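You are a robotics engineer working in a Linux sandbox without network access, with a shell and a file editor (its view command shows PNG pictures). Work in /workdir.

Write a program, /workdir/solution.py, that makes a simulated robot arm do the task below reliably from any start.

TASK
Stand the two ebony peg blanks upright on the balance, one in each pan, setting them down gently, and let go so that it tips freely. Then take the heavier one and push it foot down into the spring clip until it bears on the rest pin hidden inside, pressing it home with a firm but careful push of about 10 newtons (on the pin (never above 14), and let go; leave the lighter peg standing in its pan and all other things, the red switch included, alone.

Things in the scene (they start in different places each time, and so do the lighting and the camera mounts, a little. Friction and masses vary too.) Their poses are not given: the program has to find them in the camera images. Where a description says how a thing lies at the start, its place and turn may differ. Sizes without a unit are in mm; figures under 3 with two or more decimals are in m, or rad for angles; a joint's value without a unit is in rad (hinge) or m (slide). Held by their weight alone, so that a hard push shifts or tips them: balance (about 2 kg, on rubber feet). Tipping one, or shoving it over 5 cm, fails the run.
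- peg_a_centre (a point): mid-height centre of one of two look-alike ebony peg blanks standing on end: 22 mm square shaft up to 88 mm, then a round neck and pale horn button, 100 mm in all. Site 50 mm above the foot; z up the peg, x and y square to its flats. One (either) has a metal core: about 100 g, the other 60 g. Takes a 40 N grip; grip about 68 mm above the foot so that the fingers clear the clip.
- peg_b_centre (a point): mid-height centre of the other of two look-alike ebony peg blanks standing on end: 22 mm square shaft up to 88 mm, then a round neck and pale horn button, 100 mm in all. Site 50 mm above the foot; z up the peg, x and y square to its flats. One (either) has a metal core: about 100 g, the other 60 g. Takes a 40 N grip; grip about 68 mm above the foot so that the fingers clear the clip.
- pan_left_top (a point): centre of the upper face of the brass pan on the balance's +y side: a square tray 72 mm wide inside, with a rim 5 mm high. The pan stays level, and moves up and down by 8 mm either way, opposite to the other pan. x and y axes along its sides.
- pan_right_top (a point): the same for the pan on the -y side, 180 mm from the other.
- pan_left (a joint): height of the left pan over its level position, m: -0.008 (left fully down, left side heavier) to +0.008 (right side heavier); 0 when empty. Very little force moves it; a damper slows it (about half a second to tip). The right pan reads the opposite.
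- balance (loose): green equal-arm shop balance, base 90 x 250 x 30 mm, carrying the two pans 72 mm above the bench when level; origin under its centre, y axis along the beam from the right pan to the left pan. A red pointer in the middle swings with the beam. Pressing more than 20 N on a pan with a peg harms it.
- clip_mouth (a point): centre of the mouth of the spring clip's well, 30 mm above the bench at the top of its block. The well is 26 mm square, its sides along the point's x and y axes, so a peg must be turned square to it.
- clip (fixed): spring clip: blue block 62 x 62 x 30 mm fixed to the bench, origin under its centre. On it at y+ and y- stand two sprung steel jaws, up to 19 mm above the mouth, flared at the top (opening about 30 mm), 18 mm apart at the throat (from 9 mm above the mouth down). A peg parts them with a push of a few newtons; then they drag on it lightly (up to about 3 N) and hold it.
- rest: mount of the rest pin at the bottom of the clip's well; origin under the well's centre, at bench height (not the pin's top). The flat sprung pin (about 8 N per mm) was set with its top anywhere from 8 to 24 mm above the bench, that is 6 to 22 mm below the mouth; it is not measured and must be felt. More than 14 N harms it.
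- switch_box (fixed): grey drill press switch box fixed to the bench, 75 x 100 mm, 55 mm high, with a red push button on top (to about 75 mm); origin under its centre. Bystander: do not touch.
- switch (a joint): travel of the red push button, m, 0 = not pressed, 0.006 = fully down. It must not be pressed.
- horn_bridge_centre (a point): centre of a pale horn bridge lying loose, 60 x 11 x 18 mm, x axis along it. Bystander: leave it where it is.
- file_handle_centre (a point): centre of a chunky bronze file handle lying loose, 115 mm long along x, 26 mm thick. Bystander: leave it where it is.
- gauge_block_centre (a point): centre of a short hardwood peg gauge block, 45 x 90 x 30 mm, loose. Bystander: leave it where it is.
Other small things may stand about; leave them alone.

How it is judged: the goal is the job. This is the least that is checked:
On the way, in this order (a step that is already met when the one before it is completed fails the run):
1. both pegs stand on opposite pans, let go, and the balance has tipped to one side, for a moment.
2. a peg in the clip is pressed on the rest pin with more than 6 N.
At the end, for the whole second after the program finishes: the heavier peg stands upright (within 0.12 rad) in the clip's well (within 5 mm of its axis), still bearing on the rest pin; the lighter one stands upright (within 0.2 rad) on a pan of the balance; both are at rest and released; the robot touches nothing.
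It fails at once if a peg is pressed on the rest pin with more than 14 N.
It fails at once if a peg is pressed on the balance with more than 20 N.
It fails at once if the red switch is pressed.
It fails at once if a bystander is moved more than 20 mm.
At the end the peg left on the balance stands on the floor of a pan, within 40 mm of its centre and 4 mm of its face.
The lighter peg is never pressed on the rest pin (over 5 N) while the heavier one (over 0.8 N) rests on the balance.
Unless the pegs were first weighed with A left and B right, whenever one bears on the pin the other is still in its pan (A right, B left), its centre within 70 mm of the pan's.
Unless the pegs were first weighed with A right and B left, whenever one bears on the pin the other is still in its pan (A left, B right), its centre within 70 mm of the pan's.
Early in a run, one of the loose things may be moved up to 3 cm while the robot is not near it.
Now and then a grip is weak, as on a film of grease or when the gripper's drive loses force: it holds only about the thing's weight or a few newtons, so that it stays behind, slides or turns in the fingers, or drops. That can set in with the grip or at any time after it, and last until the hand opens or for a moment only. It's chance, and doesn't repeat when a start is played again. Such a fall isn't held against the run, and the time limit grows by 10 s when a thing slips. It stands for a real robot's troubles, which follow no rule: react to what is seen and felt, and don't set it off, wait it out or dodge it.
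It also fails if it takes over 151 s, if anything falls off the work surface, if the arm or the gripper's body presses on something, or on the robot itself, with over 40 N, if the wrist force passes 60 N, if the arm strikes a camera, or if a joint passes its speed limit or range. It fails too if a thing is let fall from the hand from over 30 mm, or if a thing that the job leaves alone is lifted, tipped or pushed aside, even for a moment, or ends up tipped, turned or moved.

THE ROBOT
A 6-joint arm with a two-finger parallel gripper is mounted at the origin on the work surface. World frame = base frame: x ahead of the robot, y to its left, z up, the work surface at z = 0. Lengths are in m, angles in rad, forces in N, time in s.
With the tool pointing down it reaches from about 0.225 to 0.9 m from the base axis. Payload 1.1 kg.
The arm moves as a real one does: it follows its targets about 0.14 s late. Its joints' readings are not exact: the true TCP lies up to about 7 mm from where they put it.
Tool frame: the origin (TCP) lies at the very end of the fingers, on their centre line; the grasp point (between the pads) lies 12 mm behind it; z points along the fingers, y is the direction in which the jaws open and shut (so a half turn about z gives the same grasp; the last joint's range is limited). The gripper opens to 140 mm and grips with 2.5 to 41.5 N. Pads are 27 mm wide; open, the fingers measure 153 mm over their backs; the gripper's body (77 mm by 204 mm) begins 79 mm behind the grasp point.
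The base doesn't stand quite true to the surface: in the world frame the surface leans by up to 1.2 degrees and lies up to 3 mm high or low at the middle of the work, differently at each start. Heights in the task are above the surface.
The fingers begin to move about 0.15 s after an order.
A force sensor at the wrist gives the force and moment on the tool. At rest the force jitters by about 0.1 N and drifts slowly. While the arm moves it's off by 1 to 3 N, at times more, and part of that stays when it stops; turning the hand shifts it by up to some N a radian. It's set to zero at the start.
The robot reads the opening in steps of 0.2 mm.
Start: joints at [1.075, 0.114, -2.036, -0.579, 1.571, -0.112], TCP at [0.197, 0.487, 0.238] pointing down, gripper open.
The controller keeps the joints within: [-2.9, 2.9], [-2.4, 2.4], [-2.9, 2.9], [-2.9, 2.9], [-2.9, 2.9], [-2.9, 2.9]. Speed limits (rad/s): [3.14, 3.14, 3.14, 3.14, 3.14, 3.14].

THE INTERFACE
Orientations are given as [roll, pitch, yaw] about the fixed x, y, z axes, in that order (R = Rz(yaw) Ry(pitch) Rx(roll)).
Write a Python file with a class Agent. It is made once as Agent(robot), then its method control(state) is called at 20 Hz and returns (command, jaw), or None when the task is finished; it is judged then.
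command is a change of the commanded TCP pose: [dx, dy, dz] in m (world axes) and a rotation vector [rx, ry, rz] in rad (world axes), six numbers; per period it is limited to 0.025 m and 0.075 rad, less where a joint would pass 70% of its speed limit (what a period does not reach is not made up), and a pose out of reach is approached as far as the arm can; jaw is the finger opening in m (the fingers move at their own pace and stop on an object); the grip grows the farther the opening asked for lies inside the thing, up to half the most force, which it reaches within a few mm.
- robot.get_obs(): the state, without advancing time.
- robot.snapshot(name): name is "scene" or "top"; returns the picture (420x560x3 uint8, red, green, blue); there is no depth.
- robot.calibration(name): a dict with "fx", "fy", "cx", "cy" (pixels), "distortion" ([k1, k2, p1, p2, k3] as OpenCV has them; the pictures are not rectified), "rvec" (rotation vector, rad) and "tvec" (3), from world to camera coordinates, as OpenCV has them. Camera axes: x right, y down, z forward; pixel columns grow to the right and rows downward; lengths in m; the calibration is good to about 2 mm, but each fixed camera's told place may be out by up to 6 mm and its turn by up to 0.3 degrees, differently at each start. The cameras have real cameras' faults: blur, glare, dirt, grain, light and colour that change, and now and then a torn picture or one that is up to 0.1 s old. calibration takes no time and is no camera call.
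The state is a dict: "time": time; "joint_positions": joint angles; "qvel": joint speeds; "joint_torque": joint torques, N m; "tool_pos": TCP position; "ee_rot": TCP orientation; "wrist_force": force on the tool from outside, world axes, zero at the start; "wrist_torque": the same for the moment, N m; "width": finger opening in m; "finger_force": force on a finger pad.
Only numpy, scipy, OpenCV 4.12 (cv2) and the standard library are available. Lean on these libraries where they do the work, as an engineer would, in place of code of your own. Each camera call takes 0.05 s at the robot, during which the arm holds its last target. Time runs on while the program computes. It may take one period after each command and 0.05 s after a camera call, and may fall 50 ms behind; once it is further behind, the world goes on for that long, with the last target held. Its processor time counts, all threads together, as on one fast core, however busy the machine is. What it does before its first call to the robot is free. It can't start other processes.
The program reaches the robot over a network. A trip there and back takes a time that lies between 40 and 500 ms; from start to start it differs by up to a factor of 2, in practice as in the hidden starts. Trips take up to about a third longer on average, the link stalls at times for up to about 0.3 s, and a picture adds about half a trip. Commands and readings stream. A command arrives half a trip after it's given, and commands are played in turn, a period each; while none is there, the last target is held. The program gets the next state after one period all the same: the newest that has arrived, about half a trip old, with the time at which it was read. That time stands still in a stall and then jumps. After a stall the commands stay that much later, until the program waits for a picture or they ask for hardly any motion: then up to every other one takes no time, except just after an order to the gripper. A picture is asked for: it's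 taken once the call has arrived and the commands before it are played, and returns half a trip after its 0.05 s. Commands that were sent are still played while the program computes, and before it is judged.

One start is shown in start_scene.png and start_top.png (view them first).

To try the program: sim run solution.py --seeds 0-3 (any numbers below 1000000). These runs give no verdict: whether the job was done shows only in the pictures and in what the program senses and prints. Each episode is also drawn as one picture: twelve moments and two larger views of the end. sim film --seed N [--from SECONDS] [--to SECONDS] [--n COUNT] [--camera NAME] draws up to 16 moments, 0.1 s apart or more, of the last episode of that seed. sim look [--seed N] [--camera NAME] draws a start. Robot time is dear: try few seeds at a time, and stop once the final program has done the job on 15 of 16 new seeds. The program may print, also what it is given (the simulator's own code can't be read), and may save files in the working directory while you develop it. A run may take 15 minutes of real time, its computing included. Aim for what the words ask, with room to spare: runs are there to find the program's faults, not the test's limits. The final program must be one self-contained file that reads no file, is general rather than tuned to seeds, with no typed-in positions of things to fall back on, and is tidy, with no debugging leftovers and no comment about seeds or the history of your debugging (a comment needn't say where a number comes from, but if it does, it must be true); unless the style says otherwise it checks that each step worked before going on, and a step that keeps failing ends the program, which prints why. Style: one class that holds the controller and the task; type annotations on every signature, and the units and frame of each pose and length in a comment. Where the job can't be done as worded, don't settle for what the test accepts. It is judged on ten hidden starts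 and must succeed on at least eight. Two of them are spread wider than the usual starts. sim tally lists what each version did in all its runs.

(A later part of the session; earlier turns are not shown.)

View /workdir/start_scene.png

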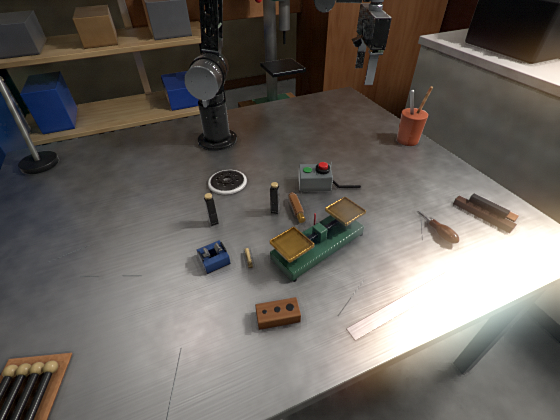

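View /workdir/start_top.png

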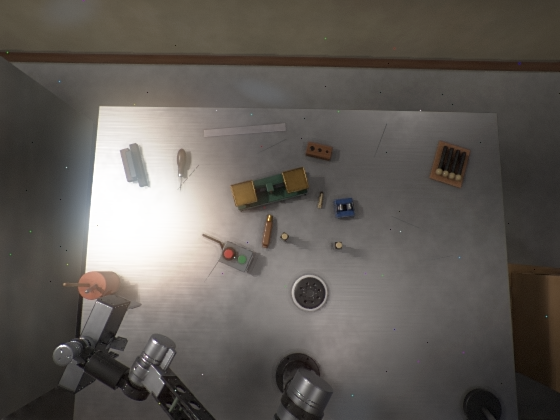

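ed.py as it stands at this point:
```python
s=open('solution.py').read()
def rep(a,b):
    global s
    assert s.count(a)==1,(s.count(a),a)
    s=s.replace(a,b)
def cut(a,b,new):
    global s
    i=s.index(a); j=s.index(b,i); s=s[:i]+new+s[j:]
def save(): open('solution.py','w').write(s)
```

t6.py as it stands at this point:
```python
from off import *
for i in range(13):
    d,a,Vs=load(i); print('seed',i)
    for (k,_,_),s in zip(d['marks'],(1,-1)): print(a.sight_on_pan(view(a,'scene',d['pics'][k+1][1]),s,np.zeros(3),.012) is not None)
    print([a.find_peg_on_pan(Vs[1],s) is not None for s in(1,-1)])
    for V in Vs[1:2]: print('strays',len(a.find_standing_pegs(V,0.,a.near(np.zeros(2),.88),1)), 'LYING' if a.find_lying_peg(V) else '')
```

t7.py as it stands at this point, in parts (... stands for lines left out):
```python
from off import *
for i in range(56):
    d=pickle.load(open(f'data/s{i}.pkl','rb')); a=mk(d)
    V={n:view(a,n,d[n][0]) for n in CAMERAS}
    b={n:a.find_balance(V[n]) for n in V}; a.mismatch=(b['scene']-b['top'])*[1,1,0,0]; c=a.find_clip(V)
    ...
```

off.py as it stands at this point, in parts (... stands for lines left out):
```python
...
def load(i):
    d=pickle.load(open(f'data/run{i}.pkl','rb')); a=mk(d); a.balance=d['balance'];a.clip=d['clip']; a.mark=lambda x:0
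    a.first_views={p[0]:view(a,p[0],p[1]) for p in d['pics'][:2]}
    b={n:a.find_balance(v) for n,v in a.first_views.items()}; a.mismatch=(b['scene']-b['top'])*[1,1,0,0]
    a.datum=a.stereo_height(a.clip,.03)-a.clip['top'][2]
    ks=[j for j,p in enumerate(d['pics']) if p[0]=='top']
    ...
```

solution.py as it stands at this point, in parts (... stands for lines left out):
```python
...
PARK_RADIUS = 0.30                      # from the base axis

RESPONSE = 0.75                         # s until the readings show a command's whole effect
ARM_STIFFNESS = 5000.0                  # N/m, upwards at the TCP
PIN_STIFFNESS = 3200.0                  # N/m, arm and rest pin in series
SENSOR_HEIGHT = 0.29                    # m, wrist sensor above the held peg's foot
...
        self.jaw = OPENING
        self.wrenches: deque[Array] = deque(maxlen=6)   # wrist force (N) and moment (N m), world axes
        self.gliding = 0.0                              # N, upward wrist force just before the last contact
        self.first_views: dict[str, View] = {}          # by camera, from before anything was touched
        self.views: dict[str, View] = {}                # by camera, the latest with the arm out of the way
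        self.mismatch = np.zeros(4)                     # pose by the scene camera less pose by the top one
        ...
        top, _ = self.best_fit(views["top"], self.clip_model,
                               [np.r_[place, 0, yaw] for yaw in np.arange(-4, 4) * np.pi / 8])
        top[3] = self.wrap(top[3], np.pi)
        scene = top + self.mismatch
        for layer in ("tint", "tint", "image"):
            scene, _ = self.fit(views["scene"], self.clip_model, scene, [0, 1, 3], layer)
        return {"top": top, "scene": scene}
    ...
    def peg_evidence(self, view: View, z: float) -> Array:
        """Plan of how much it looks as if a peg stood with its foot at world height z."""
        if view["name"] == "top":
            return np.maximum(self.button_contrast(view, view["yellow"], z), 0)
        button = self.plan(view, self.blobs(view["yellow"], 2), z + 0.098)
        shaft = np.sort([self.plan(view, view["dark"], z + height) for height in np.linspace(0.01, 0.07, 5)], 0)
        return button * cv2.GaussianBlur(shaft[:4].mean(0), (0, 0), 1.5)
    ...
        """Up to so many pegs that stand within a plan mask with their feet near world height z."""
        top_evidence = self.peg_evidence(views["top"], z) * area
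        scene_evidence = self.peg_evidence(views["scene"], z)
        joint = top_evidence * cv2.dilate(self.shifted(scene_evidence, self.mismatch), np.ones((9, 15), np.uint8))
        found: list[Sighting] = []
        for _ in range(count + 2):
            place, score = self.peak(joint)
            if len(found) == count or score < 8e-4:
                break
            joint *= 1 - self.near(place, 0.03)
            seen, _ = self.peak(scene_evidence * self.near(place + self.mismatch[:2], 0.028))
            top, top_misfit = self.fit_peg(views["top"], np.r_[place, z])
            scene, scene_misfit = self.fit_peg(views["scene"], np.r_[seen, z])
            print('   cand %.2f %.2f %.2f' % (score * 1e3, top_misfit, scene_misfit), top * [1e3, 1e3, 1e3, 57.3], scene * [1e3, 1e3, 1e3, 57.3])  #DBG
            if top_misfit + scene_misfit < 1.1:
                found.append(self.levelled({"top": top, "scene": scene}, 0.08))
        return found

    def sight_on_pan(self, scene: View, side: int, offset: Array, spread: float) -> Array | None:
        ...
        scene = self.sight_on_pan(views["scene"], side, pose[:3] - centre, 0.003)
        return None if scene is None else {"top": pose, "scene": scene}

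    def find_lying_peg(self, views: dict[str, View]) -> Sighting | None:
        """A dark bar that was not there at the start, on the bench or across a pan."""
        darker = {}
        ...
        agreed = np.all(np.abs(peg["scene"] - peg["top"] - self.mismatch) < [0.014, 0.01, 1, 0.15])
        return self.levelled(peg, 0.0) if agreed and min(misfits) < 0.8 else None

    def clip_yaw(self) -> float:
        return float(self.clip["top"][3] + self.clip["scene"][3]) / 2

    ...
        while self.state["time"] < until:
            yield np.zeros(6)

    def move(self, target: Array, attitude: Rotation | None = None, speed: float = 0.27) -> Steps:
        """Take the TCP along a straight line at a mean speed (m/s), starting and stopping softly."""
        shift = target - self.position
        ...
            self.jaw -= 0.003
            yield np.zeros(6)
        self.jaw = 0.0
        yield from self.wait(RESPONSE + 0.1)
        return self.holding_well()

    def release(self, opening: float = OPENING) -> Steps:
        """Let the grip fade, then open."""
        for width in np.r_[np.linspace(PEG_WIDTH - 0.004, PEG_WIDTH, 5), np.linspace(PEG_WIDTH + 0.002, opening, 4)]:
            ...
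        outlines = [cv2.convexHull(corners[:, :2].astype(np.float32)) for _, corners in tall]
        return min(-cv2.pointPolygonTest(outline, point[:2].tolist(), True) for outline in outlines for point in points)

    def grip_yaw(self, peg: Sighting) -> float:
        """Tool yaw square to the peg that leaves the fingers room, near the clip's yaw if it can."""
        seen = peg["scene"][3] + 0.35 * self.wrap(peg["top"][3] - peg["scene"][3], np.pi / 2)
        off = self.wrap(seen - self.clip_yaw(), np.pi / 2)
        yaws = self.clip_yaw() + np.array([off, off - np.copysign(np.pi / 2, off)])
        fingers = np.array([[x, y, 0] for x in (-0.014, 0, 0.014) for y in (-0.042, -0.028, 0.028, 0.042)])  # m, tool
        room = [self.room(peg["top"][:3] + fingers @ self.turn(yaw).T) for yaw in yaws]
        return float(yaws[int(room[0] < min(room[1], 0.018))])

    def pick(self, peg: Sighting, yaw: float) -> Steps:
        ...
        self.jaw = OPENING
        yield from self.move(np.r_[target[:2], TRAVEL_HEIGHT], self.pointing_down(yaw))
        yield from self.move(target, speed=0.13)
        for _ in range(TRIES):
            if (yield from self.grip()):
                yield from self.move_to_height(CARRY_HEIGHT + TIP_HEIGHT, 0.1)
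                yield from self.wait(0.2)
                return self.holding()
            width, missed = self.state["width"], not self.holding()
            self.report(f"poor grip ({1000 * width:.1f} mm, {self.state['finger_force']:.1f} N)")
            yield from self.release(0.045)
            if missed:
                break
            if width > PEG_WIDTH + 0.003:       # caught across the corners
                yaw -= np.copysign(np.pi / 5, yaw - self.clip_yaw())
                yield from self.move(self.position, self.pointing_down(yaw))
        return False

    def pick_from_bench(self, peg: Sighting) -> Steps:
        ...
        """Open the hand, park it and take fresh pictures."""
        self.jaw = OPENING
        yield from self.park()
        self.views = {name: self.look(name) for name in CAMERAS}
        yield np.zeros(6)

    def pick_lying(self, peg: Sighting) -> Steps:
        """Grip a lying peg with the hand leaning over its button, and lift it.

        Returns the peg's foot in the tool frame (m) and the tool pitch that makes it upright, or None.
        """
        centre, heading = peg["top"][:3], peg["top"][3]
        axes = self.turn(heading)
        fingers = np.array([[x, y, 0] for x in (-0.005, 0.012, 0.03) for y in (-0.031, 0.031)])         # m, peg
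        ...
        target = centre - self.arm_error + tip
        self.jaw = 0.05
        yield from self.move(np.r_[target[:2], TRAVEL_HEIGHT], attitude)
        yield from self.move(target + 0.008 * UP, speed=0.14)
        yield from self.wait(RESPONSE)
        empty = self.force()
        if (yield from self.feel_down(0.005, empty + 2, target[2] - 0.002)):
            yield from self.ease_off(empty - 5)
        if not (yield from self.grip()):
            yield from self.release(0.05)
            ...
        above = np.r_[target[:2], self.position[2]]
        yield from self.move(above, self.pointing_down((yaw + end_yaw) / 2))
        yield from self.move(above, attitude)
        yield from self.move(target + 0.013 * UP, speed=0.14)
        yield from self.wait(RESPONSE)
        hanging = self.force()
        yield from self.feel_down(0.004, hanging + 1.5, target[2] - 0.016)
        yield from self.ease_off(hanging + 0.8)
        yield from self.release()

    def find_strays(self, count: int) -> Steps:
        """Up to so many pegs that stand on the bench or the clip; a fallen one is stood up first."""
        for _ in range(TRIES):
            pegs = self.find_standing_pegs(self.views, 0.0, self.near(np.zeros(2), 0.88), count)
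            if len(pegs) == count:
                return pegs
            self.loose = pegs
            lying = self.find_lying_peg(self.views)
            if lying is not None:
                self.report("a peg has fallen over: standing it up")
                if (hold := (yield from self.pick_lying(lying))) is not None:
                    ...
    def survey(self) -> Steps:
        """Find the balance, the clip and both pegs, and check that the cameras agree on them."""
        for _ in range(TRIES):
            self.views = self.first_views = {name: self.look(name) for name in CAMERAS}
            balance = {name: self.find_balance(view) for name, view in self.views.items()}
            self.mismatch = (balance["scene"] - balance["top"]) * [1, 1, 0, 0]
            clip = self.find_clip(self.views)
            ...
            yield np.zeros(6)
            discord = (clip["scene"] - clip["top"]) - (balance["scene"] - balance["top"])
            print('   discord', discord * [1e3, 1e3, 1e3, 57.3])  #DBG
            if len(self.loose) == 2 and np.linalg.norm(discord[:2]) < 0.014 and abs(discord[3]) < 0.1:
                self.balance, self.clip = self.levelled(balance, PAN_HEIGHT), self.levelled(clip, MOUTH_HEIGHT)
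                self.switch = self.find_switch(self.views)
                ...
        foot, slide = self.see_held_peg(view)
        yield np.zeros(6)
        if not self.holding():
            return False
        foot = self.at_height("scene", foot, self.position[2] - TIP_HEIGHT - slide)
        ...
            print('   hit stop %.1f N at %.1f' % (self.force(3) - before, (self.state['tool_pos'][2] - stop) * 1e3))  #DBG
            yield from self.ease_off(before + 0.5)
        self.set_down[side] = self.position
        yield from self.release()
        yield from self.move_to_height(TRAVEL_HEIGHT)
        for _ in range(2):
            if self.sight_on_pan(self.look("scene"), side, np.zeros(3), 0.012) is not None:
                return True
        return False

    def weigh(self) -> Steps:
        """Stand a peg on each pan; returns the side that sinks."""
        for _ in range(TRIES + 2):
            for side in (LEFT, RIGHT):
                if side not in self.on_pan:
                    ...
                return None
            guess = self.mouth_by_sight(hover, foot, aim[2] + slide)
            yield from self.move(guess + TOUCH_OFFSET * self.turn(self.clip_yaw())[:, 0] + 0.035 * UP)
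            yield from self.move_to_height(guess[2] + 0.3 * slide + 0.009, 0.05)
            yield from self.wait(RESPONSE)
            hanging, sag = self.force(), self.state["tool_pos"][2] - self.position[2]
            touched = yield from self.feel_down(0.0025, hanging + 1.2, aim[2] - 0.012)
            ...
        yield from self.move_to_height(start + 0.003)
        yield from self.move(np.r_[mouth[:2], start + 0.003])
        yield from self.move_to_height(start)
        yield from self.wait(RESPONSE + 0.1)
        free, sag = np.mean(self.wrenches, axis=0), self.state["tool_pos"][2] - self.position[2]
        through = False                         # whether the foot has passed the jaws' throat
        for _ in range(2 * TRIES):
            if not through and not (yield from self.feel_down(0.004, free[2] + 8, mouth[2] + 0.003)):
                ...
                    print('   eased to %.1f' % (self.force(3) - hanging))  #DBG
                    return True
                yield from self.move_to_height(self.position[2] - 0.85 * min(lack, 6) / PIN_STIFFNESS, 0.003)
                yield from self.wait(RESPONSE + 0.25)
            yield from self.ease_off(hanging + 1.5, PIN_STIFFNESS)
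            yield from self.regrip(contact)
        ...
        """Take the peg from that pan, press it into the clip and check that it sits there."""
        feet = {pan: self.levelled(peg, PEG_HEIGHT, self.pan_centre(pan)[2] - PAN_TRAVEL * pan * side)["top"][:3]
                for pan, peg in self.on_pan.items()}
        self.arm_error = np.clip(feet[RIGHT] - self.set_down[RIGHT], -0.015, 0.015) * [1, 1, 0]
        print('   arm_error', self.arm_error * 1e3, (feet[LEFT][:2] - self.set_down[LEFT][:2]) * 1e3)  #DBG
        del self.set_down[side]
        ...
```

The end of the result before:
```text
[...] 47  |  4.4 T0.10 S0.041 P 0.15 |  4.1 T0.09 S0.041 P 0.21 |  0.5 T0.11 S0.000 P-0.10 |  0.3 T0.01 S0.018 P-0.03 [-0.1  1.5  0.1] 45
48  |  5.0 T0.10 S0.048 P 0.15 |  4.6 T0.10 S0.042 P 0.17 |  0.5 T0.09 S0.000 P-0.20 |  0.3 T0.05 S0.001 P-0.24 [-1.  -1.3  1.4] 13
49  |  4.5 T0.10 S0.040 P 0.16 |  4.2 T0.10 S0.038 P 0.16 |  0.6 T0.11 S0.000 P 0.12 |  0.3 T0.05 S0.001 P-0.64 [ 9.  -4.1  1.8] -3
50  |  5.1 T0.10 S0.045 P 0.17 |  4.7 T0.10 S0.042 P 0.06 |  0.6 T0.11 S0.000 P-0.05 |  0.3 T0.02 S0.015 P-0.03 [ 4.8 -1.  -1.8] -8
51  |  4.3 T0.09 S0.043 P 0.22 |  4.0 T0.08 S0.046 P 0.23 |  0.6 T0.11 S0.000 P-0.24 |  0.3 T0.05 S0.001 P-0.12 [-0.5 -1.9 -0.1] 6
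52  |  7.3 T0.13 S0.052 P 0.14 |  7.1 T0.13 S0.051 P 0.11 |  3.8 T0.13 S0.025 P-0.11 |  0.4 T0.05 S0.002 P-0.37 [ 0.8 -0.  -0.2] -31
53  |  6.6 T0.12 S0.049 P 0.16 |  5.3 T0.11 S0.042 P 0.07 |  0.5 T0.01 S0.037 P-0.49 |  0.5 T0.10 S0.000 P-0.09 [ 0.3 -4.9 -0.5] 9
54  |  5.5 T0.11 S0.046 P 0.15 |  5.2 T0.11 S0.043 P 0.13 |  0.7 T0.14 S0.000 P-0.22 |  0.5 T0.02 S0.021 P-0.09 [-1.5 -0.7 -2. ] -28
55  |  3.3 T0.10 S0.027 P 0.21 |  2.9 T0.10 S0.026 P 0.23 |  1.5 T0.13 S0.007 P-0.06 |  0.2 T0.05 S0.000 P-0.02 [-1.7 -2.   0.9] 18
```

```bash
cd /workdir; python3 - <<'E'
from ed import *
rep('''            return np.maximum(self.button_contrast(view, view["yellow"], z), 0)
''','''            # A button stands apart; the file's ferrule and the horn bridge run on in warm colours.
            warm = cv2.GaussianBlur(self.plan(view, view["tint"].sum(2), z + PEG_HEIGHT), (0, 0), 1)
            beside = cv2.dilate(warm, cv2.circle(np.zeros((17, 17), np.uint8), (8, 8), 8, 1))
            return np.maximum(self.button_contrast(view, view["yellow"], z), 0) * np.clip(1.3 - beside / 30, 0.2, 1)
''')
rep("joint = top_evidence * cv2.dilate(self.shifted(scene_evidence, self.mismatch), np.ones((9, 15), np.uint8))","support = cv2.dilate(self.shifted(scene_evidence, self.mismatch), np.ones((9, 15), np.uint8))\n        joint = top_evidence * (support + 0.004)")
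rep("score < 8e-4","score < 1e-3")
rep('''            seen, _ = self.peak(scene_evidence * self.near(place + self.mismatch[:2], 0.028))
            top, top_misfit = self.fit_peg(views["top"], np.r_[place, z])
            scene, scene_misfit = self.fit_peg(views["scene"], np.r_[seen, z])
''','''            top, top_misfit = self.fit_peg(views["top"], np.r_[place, z])
            starts = [top + self.mismatch + [0, y, rise, 0]
                      for y in np.linspace(-0.008, 0.008, 5) for rise in np.linspace(-0.012, 0.012, 7)]
            seen, _ = self.fit(views["scene"], self.peg_model, np.array(starts), [0, 1], "tone", 4)
            scene, scene_misfit = self.fit_peg(views["scene"], seen)
''')
# lying peg
cut("    def find_lying_peg","    def clip_yaw",'''    def find_lying_peg(self, views: dict[str, View]) -> Array | None:
        """Top camera's pose of a new dark bar with a pale button, on the bench or across a pan."""
        top = views["top"]
        change = np.log((self.first_top["grey"] + 8) / (top["grey"] + 8))
        plain = cv2.blur(top["green"] + top["blue"] + top["yellow"] / 2, (3, 3)) < 0.07
        darker = np.clip(change - cv2.blur(change, (61, 61)), 0, 0.4) * plain
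        pans = sum(self.near(self.pan_centre(side), 0.04) for side in (LEFT, RIGHT))
        bench = self.near(np.zeros(2), 0.85) * (1 - self.near(np.zeros(2), PARK_RADIUS))
        best, start = 0.006, None
        for z, area in ((PEG_WIDTH / 2, bench), (PAN_HEIGHT + 0.007, 2 * pans)):
            shaft = cv2.GaussianBlur(self.plan(top, np.minimum(darker, top["dark"]), z + 0.008), (0, 0), 2)
            button = self.plan(top, self.blobs(top["yellow"], 1.2), z + 0.008)
            for yaw in np.arange(36) * np.pi / 18:
                along = self.turn(yaw)[:, 0]
                bar = np.min([self.shifted(shaft, x * along) for x in (-0.04, -0.018, 0.004, 0.026)], 0)
                place, score = self.peak(bar * self.shifted(button, 0.047 * along) * area)
                if score > best:
                    best, start = score, np.r_[place, z, yaw]
        if start is None:
            return None
        pose, misfit = self.fit(top, self.lying_model, start, [0, 1, 3], "tone")
        print('   lying %.4f %.2f' % (best, misfit), pose * [1e3, 1e3, 1e3, 57.3])  #DBG
        return pose if misfit < 0.4 else None

''')
rep("        self.first_views: dict[str, View] = {}          # by camera, from before anything was touched","        self.first_top: View = {}                       # top view from before anything was touched")
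rep('''self.views = self.first_views = {name: self.look(name) for name in CAMERAS}
''','''self.views = {name: self.look(name) for name in CAMERAS}
            self.first_top = self.views["top"]
''')
rep("def pick_lying(self, peg: Sighting)","def pick_lying(self, pose: Array)")
rep('centre, heading = peg["top"][:3], peg["top"][3]','centre, heading = pose[:3], pose[3]')
rep('''        yield from self.move(target + 0.008 * UP, speed=0.14)
        yield from self.wait(RESPONSE)
        empty = self.force()
        if (yield from self.feel_down(0.005, empty + 2, target[2] - 0.002)):
''','''        yield from self.move(target + 0.009 * UP, speed=0.14)
        yield from self.settle()
        empty = self.force()
        if (yield from self.feel_down(0.004, empty + 2, target[2] - 0.005)):
''')
# settle
rep('''    def move(self''','''    def settle(self) -> Steps:
        """Hold still until the readings show the arm at rest after the last command."""
        yield from self.wait(RESPONSE - 0.2)
        for _ in range(8):
            before = np.array(self.state["tool_pos"])
            yield from self.wait(0.25)
            if np.linalg.norm(self.state["tool_pos"] - before) < 0.0003:
                break

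    def move(self''')
rep('''target + 0.013 * UP, speed=0.14)
        yield from self.wait(RESPONSE)''','''target + 0.013 * UP, speed=0.14)
        yield from self.settle()''')
rep('''0.009, 0.05)
            yield from self.wait(RESPONSE)''','''0.009, 0.05)
            yield from self.settle()''')
rep('''(start)
        yield from self.wait(RESPONSE + 0.1)''','''(start)
        yield from self.settle()''')
rep("yield from self.wait(RESPONSE + 0.25)","yield from self.wait(RESPONSE + STALL)")
rep("ARM_STIFFNESS = 5000.0 ","STALL = 0.45                            # s by which a stalled link can hold a command up\nARM_STIFFNESS = 5000.0 ")
rep('''        yield from self.wait(RESPONSE + 0.1)
        return self.holding_well()''','''        yield from self.wait(RESPONSE + 0.1)
        if not self.holding_well():
            yield from self.wait(STALL)
        return self.holding_well()''')
cut("        fingers = np.array([[x, y, 0] for x in (-0.014","        return float(yaws[",'''        room = [self.finger_room(peg["top"][:3], yaw) for yaw in yaws]
''')
rep('''    def grip_yaw''','''    def finger_room(self, foot: Array, yaw: float) -> float:
        """Room (m) around the open fingers when they stand about a world point."""
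        corners = np.array([[x, y, 0] for x in (-0.014, 0, 0.014) for y in (-0.042, -0.028, 0.028, 0.042)])  # m, tool
        return self.room(foot + corners @ self.turn(yaw).T)

    def grip_yaw''')
cut("            yield from self.release(0.045)","        return False",'''            yield from self.release()
            if missed:
                break
            if width > PEG_WIDTH + 0.001:
                # Caught across its corners, the peg needs an eighth of a turn. Wedged on the pads' edges,
                # it is now centred one way, and a quarter turn centres it the other way.
                sense = -np.sign(yaw - self.clip_yaw() + 1e-6)
                roomy = min(self.finger_room(peg["top"][:3], yaw + sense * turn) for turn in (0.5, 1.0, 1.57)) > 0.008
                yaw += sense * (np.pi / 4 if width > 0.028 else np.pi / 2 if roomy else 0.2 * (-2) ** (attempt % 2))
                yield from self.move(self.position, self.pointing_down(yaw))
''')
rep('''        for _ in range(TRIES):
            if (yield from self.grip()):''','''        for attempt in range(TRIES):
            if (yield from self.grip()):''')
rep("-0.015, 0.015) * [1, 1, 0]","-0.018, 0.018) * [1, 1, 0]")
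rep("            pegs = self.find_standing_pegs(self.views, 0.0, self.near(np.zeros(2), 0.88), count)","""            pans = sum(self.near(self.pan_centre(side), 0.055) for side in (LEFT, RIGHT))
            pegs = self.find_standing_pegs(self.views, 0.0, self.near(np.zeros(2), 0.88) * (1 - pans), count)""")
rep("np.linalg.norm(discord[:2]) < 0.014","np.linalg.norm(discord[:2]) < 0.018")
rep('''        scene = top + self.mismatch
        for layer''','''        scene = top + self.mismatch + [[x, y, 0, 0] for x in np.linspace(-0.012, 0.012, 5) for y in (-0.005, 0, 0.005)]
        for layer''')
save()
E
sed -i "s/    b={n:a.find_balance(v) for n,v in a.first_views.items()}/    a.first_top=a.first_views['top']; b={n:a.find_balance(v) for n,v in a.first_views.items()}/" off.py
cat > t8.py <<'E'
from off import *
import io,contextlib,re
ts=[]
for i in range(56):
    d=pickle.load(open(f'data/s{i}.pkl','rb')); a=mk(d); a.robot.snapshot=lambda n:d[n][0]
    with contextlib.redirect_stdout(io.StringIO()) as o: list(a.survey())
    with contextlib.redirect_stdout(io.StringIO()) as o2: a.find_standing_pegs(a.views,0.,a.near(np.zeros(2),.88),3)
    P=np.array([p['top'][:3] for p in a.loose]+[a.clip['top'][:3]]+[a.pan_centre(s)-.072*UP for s in(1,-1)]); A=np.c_[P[:,:2],np.ones(5)]
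    print(i,re.findall(r'cand (\S+)',o2.getvalue()),re.findall(r'discord (.*)',o.getvalue())[0],'z',P[:,2]*1e3,'res %.1f'%(np.abs(A@np.linalg.lstsq(A,P[:,2])[0]-P[:,2]).max()*1e3),[round(np.degrees(a.wrap(p['top'][3]-p['scene'][3],np.pi/2))) for p in a.loose])
    for p in a.loose: ts+=[tile(a,'scene',d['scene'][0],a.peg_model(p['scene']),24,120)]
sheet(ts,16)
E
python3 t8.py
cat > t6.py <<'E'
from off import *
for i in [*range(13),920,921]:
    d,a,Vs=load(i); print('seed',i)
    print([a.find_peg_on_pan(Vs[1],s) is not None for s in(1,-1)])
    print('LYING' if a.find_lying_peg(Vs[1]) is not None else '','LYING' if a.find_lying_peg(Vs[-1]) is not None else ''); a.views=Vs[-1]; p=a.find_peg_at_clip(); print(p and f(p['top']-a.clip['top']))
E
python3 t6.py | sed 's/\(cand [^[]*\).*/\1/' | tr '\n' ' ' | sed 's/seed/\nseed/g;s/  */ /g'
```

View /workdir/z.png

```text
0 ['6.15', '5.26'] [ 6.2 -6.8  0.  -1.3] z [-1.1  0.4 -2.3  4.1  0.2] res 0.8 [4, -18]
1 ['4.91', '3.59'] [ 1.  -1.5  0.  -0.3] z [ 6.4  4.  -1.6  2.   1.3] res 1.1 [10, 7]
2 ['4.65', '4.10'] [4.2 1.6 0.  0.9] z [-3.6 -2.6 -1.4  2.7  0.1] res 0.4 [16, -2]
3 ['6.60', '6.23'] [-0.6  3.1  0.  -0.9] z [-4.  -0.8 -0.4  1.2 -0.6] res 0.7 [3, 9]
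4 ['6.77', '5.94'] [ 1.9 -6.6  0.   0.6] z [ 3.2  2.5 -1.7  1.9  1.3] res 1.3 [-24, 8]
5 ['5.09', '3.16'] [ 4.3 -3.   0.  -0.6] z [-3.4  0.5 -2.4  4.1  0.5] res 0.4 [-4, -1]
6 ['6.88', '6.26'] [ 0.3 -1.3  0.  -0.9] z [ 1.7  0.2 -0.9  1.9 -0.3] res 1.1 [3, 14]
7 ['4.06', '4.03'] [ 3.5 -4.6  0.   0.4] z [-0.9 -2.9 -2.2  3.5  0.8] res 0.2 [17, 10]
8 ['6.12', '5.67'] [-2.1  2.7  0.   0.7] z [ 2.   2.6  0.   0.4 -0.5] res 0.7 [17, 4]
9 ['4.38', '4.25'] [-1.6 -0.8  0.   0.6] z [ 3.2  2.7  1.2 -1.7 -0.6] res 0.2 [12, -15]
10 ['7.32', '5.99'] [ 5.2 -4.4  0.   0.9] z [-0.6 -1.  -3.7  4.6  2.8] res 1.4 [-2, -3]
11 ['4.85', '3.88'] [-2.2  0.9  0.   1. ] z [ 1.4  1.3  0.8 -0.9 -0.7] res 0.8 [1, 13]
12 ['3.74', '3.41'] [-2.9 -1.2  0.   1.2] z [-0.5 -1.6  1.2 -1.8 -0.4] res 0.4 [-7, 27]
13 ['4.12', '3.01'] [-0.   1.2  0.   0.8] z [ 1.1  2.2  0.6 -0.6 -0.7] res 0.8 [-15, 3]
14 ['3.38', '2.75'] [-2.2 -1.1  0.   1.1] z [ 0.2 -0.7  0.9 -1.5 -0.2] res 0.1 [2, 18]
15 ['4.69', '4.68'] [ 3.7 -3.   0.   0.4] z [-5.  -0.7 -2.4  3.5  1.2] res 0.7 [7, 5]
16 ['4.02', '3.55'] [-3.8  2.5  0.  -0.4] z [ 0.5 -0.3 -0.5  0.7  0.1] res 0.6 [4, -8]
17 ['5.03', '4.62'] [ 8.3 -0.9  0.   0.2] z [ 1.1 10.3 -4.4  6.1  2.7] res 4.2 [17, -2]
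18 ['5.65', '4.54'] [ 2.8 -2.7  0.  -0.5] z [-2.8 -0.4 -2.   2.1  2. ] res 0.5 [4, -2]
19 ['4.27', '3.42'] [ 4.6 -5.1  0.  -0.2] z [-2.3  2.4 -1.6  1.9  1.3] res 1.0 [-2, 6]
20 ['6.78', '6.30'] [-7.6  1.1  0.  -0. ] z [ 1.   1.8  3.2 -4.  -2.3] res 1.7 [-2, 10]
21 ['4.66', '4.63'] [ 0.5 -1.9  0.   0.9] z [ 4.2  6.5  0.4 -1.2  0.5] res 1.7 [-2, 10]
22 ['5.85', '2.71'] [ 2.3 -0.7  0.   0.8] z [ 0.5  3.  -1.3  1.7  0.7] res 0.6 [0, -41]
23 ['6.19', '5.83'] [-2.1 -0.2  0.   1.4] z [ 0.6  0.3  0.7 -0.8 -0.7] res 0.4 [4, 15]
24 ['4.61', '3.97'] [ 8.2 -2.6  0.   0.2] z [-4.4  2.2 -3.3  4.   2.6] res 1.0 [-11, 1]
25 ['6.10', '5.00'] [-6.4 -0.7  0.   1. ] z [ 5.   7.4  2.4 -3.3 -1.4] res 0.2 [6, 21]
26 ['5.71', '5.48'] [-0.5  1.9  0.  -0. ] z [ 1.9  1.4 -1.8  2.8  0.8] res 0.8 [6, 15]
27 ['4.34', '4.24'] [ 6.5  1.6  0.  -0.3] z [ 0.2 10.8 -3.7  5.5  1.7] res 2.8 [18, 5]
28 ['4.78', '4.52'] [ 0.2  0.5  0.  -0.3] z [ 1.6 -0.6 -0.2  0.   0.3] res 1.2 [6, 22]
29 ['4.71', '3.55'] [-3.9 -0.6  0.   1.1] z [ 5.9  3.6  1.3 -2.8  0.2] res 1.1 [13, 23]
30 ['2.61', '1.70'] [-8.2 -1.   0.   0.3] z [-1.2 -1.   1.9 -2.5 -1.3] res 0.3 [10, 1]
31 ['5.74', '5.63'] [ 4.7 -4.1  0.   0.3] z [-1.8 -0.9 -0.8  1.   0.6] res 0.1 [21, -16]
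32 ['4.42', '4.38'] [-1.4 -2.6  0.   1.3] z [ 1.8  0.6  2.2 -2.7 -1.8] res 0.5 [4, 9]
33 ['4.47', '3.54'] [-0.3 -2.4  0.   1.9] z [ 3.9  4.2 -0.3  0.1  0.5] res 1.3 [4, -6]
34 ['3.95', '3.84'] [ 4.8 -2.9  0.  -0.3] z [-1.1  1.2 -3.2  3.6  2.7] res 1.3 [-3, -6]
35 ['5.22', '4.74'] [ 2.6 -0.7  0.   0.2] z [ 1.9  0.4 -0.7  0.8  0.6] res 0.8 [21, 11]
36 ['5.47', '5.37'] [-4.   3.4  0.   1.2] z [ 2.3  1.7  0.7 -0.7 -0.7] res 0.8 [14, -4]
37 ['5.02', '4.26'] [-8.8  4.5  0.  -2.8] z [ 2.8  0.8  3.2 -1.7 -4.9] res 3.3 [19, 27]
38 ['3.78', '3.45'] [-5.7 -1.7  0.   0.2] z [ 3.8  0.9  3.7 -5.3 -1.8] res 0.3 [7, 3]

seed 0 button 0.25 onpan 1 0.18 0.20 button 0.30 onpan -1 0.10 0.17 [True, True] cand 6.45 0.16 0.37 [-0.7 -0.1 21.3 -3.6] 
seed 1 button 0.23 onpan 1 0.40 0.15 button 0.24 onpan -1 0.40 0.14 [True, True] cand 2.92 0.16 0.29 [-1.9 0.8 19.2 44.5] 
seed 2 button 0.33 onpan 1 0.07 0.15 button 0.28 onpan -1 0.07 0.12 [True, True] cand 5.52 0.26 0.32 [-1.7 1.1 23.6 3.5] 
seed 3 button 0.32 onpan 1 0.03 0.09 button 0.34 onpan -1 0.02 0.07 [True, True] cand 6.40 0.11 0.49 [-2.5 2.7 20.8 92.1] 
seed 4 button 0.24 onpan 1 0.22 0.13 button 0.35 onpan -1 0.17 0.14 [True, True] cand 7.89 0.40 0.22 [-0.9 3.5 24. 92.9] 
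seed 5 button 0.15 onpan 1 0.27 0.39 button 0.31 onpan -1 0.27 0.31 [True, True] lying 0.0070 0.22 [528.2 42.2 11. 113.3] lying 0.0092 0.20 [526.4 41.3 11. 110.7] LYING LYING cand 2.85 0.30 0.15 [-1.7 -0. 26.4 5.8] 
seed 6 button 0.40 onpan 1 0.23 0.20 button 0.38 onpan -1 0.15 0.12 [True, True] lying 0.0061 0.15 [457.4 65. 11. 165.6] lying 0.0080 0.32 [ 625.8 -391.2 11. 122.4] LYING LYING cand 6.69 0.24 0.33 [ 0.6 0.2 15.5 81.5] 
seed 7 button 0.45 onpan 1 0.18 0.08 button 0.31 onpan -1 0.13 0.16 [True, True] cand 4.05 0.36 0.21 [-1.9 1.3 20.2 90.5] 
seed 8 button 0.38 onpan 1 0.17 0.11 button 0.37 onpan -1 0.08 0.15 [True, True] cand 6.04 0.41 0.18 [-1.8 3.2 19.8 2.7] 
seed 9 button 0.24 onpan 1 0.26 0.20 button 0.33 onpan -1 0.31 0.20 [True, True] None 
seed 10 button 0.25 onpan 1 0.14 0.11 button 0.28 onpan -1 0.07 0.16 [True, True] lying 0.0063 0.19 [690. 173. 11. 75.2] LYING cand 7.12 0.42 0.19 [ 1.2 1.3 27. 1.1] 
seed 11 button 0.20 onpan 1 0.23 0.15 button 0.20 onpan -1 0.21 0.18 [True, True] lying 0.0067 0.26 [581.2 96.9 79. 39.9] LYING cand 4.76 0.43 0.14 [-1.8 3.3 21.9 87.8] 
seed 12 button 0.30 onpan 1 0.47 0.17 button 0.28 onpan -1 0.42 0.10 [True, True] cand 3.06 0.22 0.11 [-0.8 0.2 19.1 91.6] 
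seed 920 button 0.01 button 0.04 [False, False] lying 0.0201 0.09 [565.6 -39.3 11. 104.1] lying 0.0201 0.08 [565.7 -39.2 11. 104.1] LYING LYING None 
seed 921 button 0.01 button 0.01 [False, False] lying 0.0189 0.07 [520.9 3. 11. 106. ] lying 0.0065 0.14 [ 709.4 -103.7 11. 55.9] LYING LYING None 
Traceback (most recent call last):
  File "/workdir/t8.py", line 6, in <module>
    with contextlib.redirect_stdout(io.StringIO()) as o: list(a.survey())
                                                         ~~~~^^^^^^^^^^^^
  File "/workdir/solution.py", line 770, in survey
    raise RuntimeError("could not find the balance, the clip and two pegs")
RuntimeError: could not find the balance, the clip and two pegs
```

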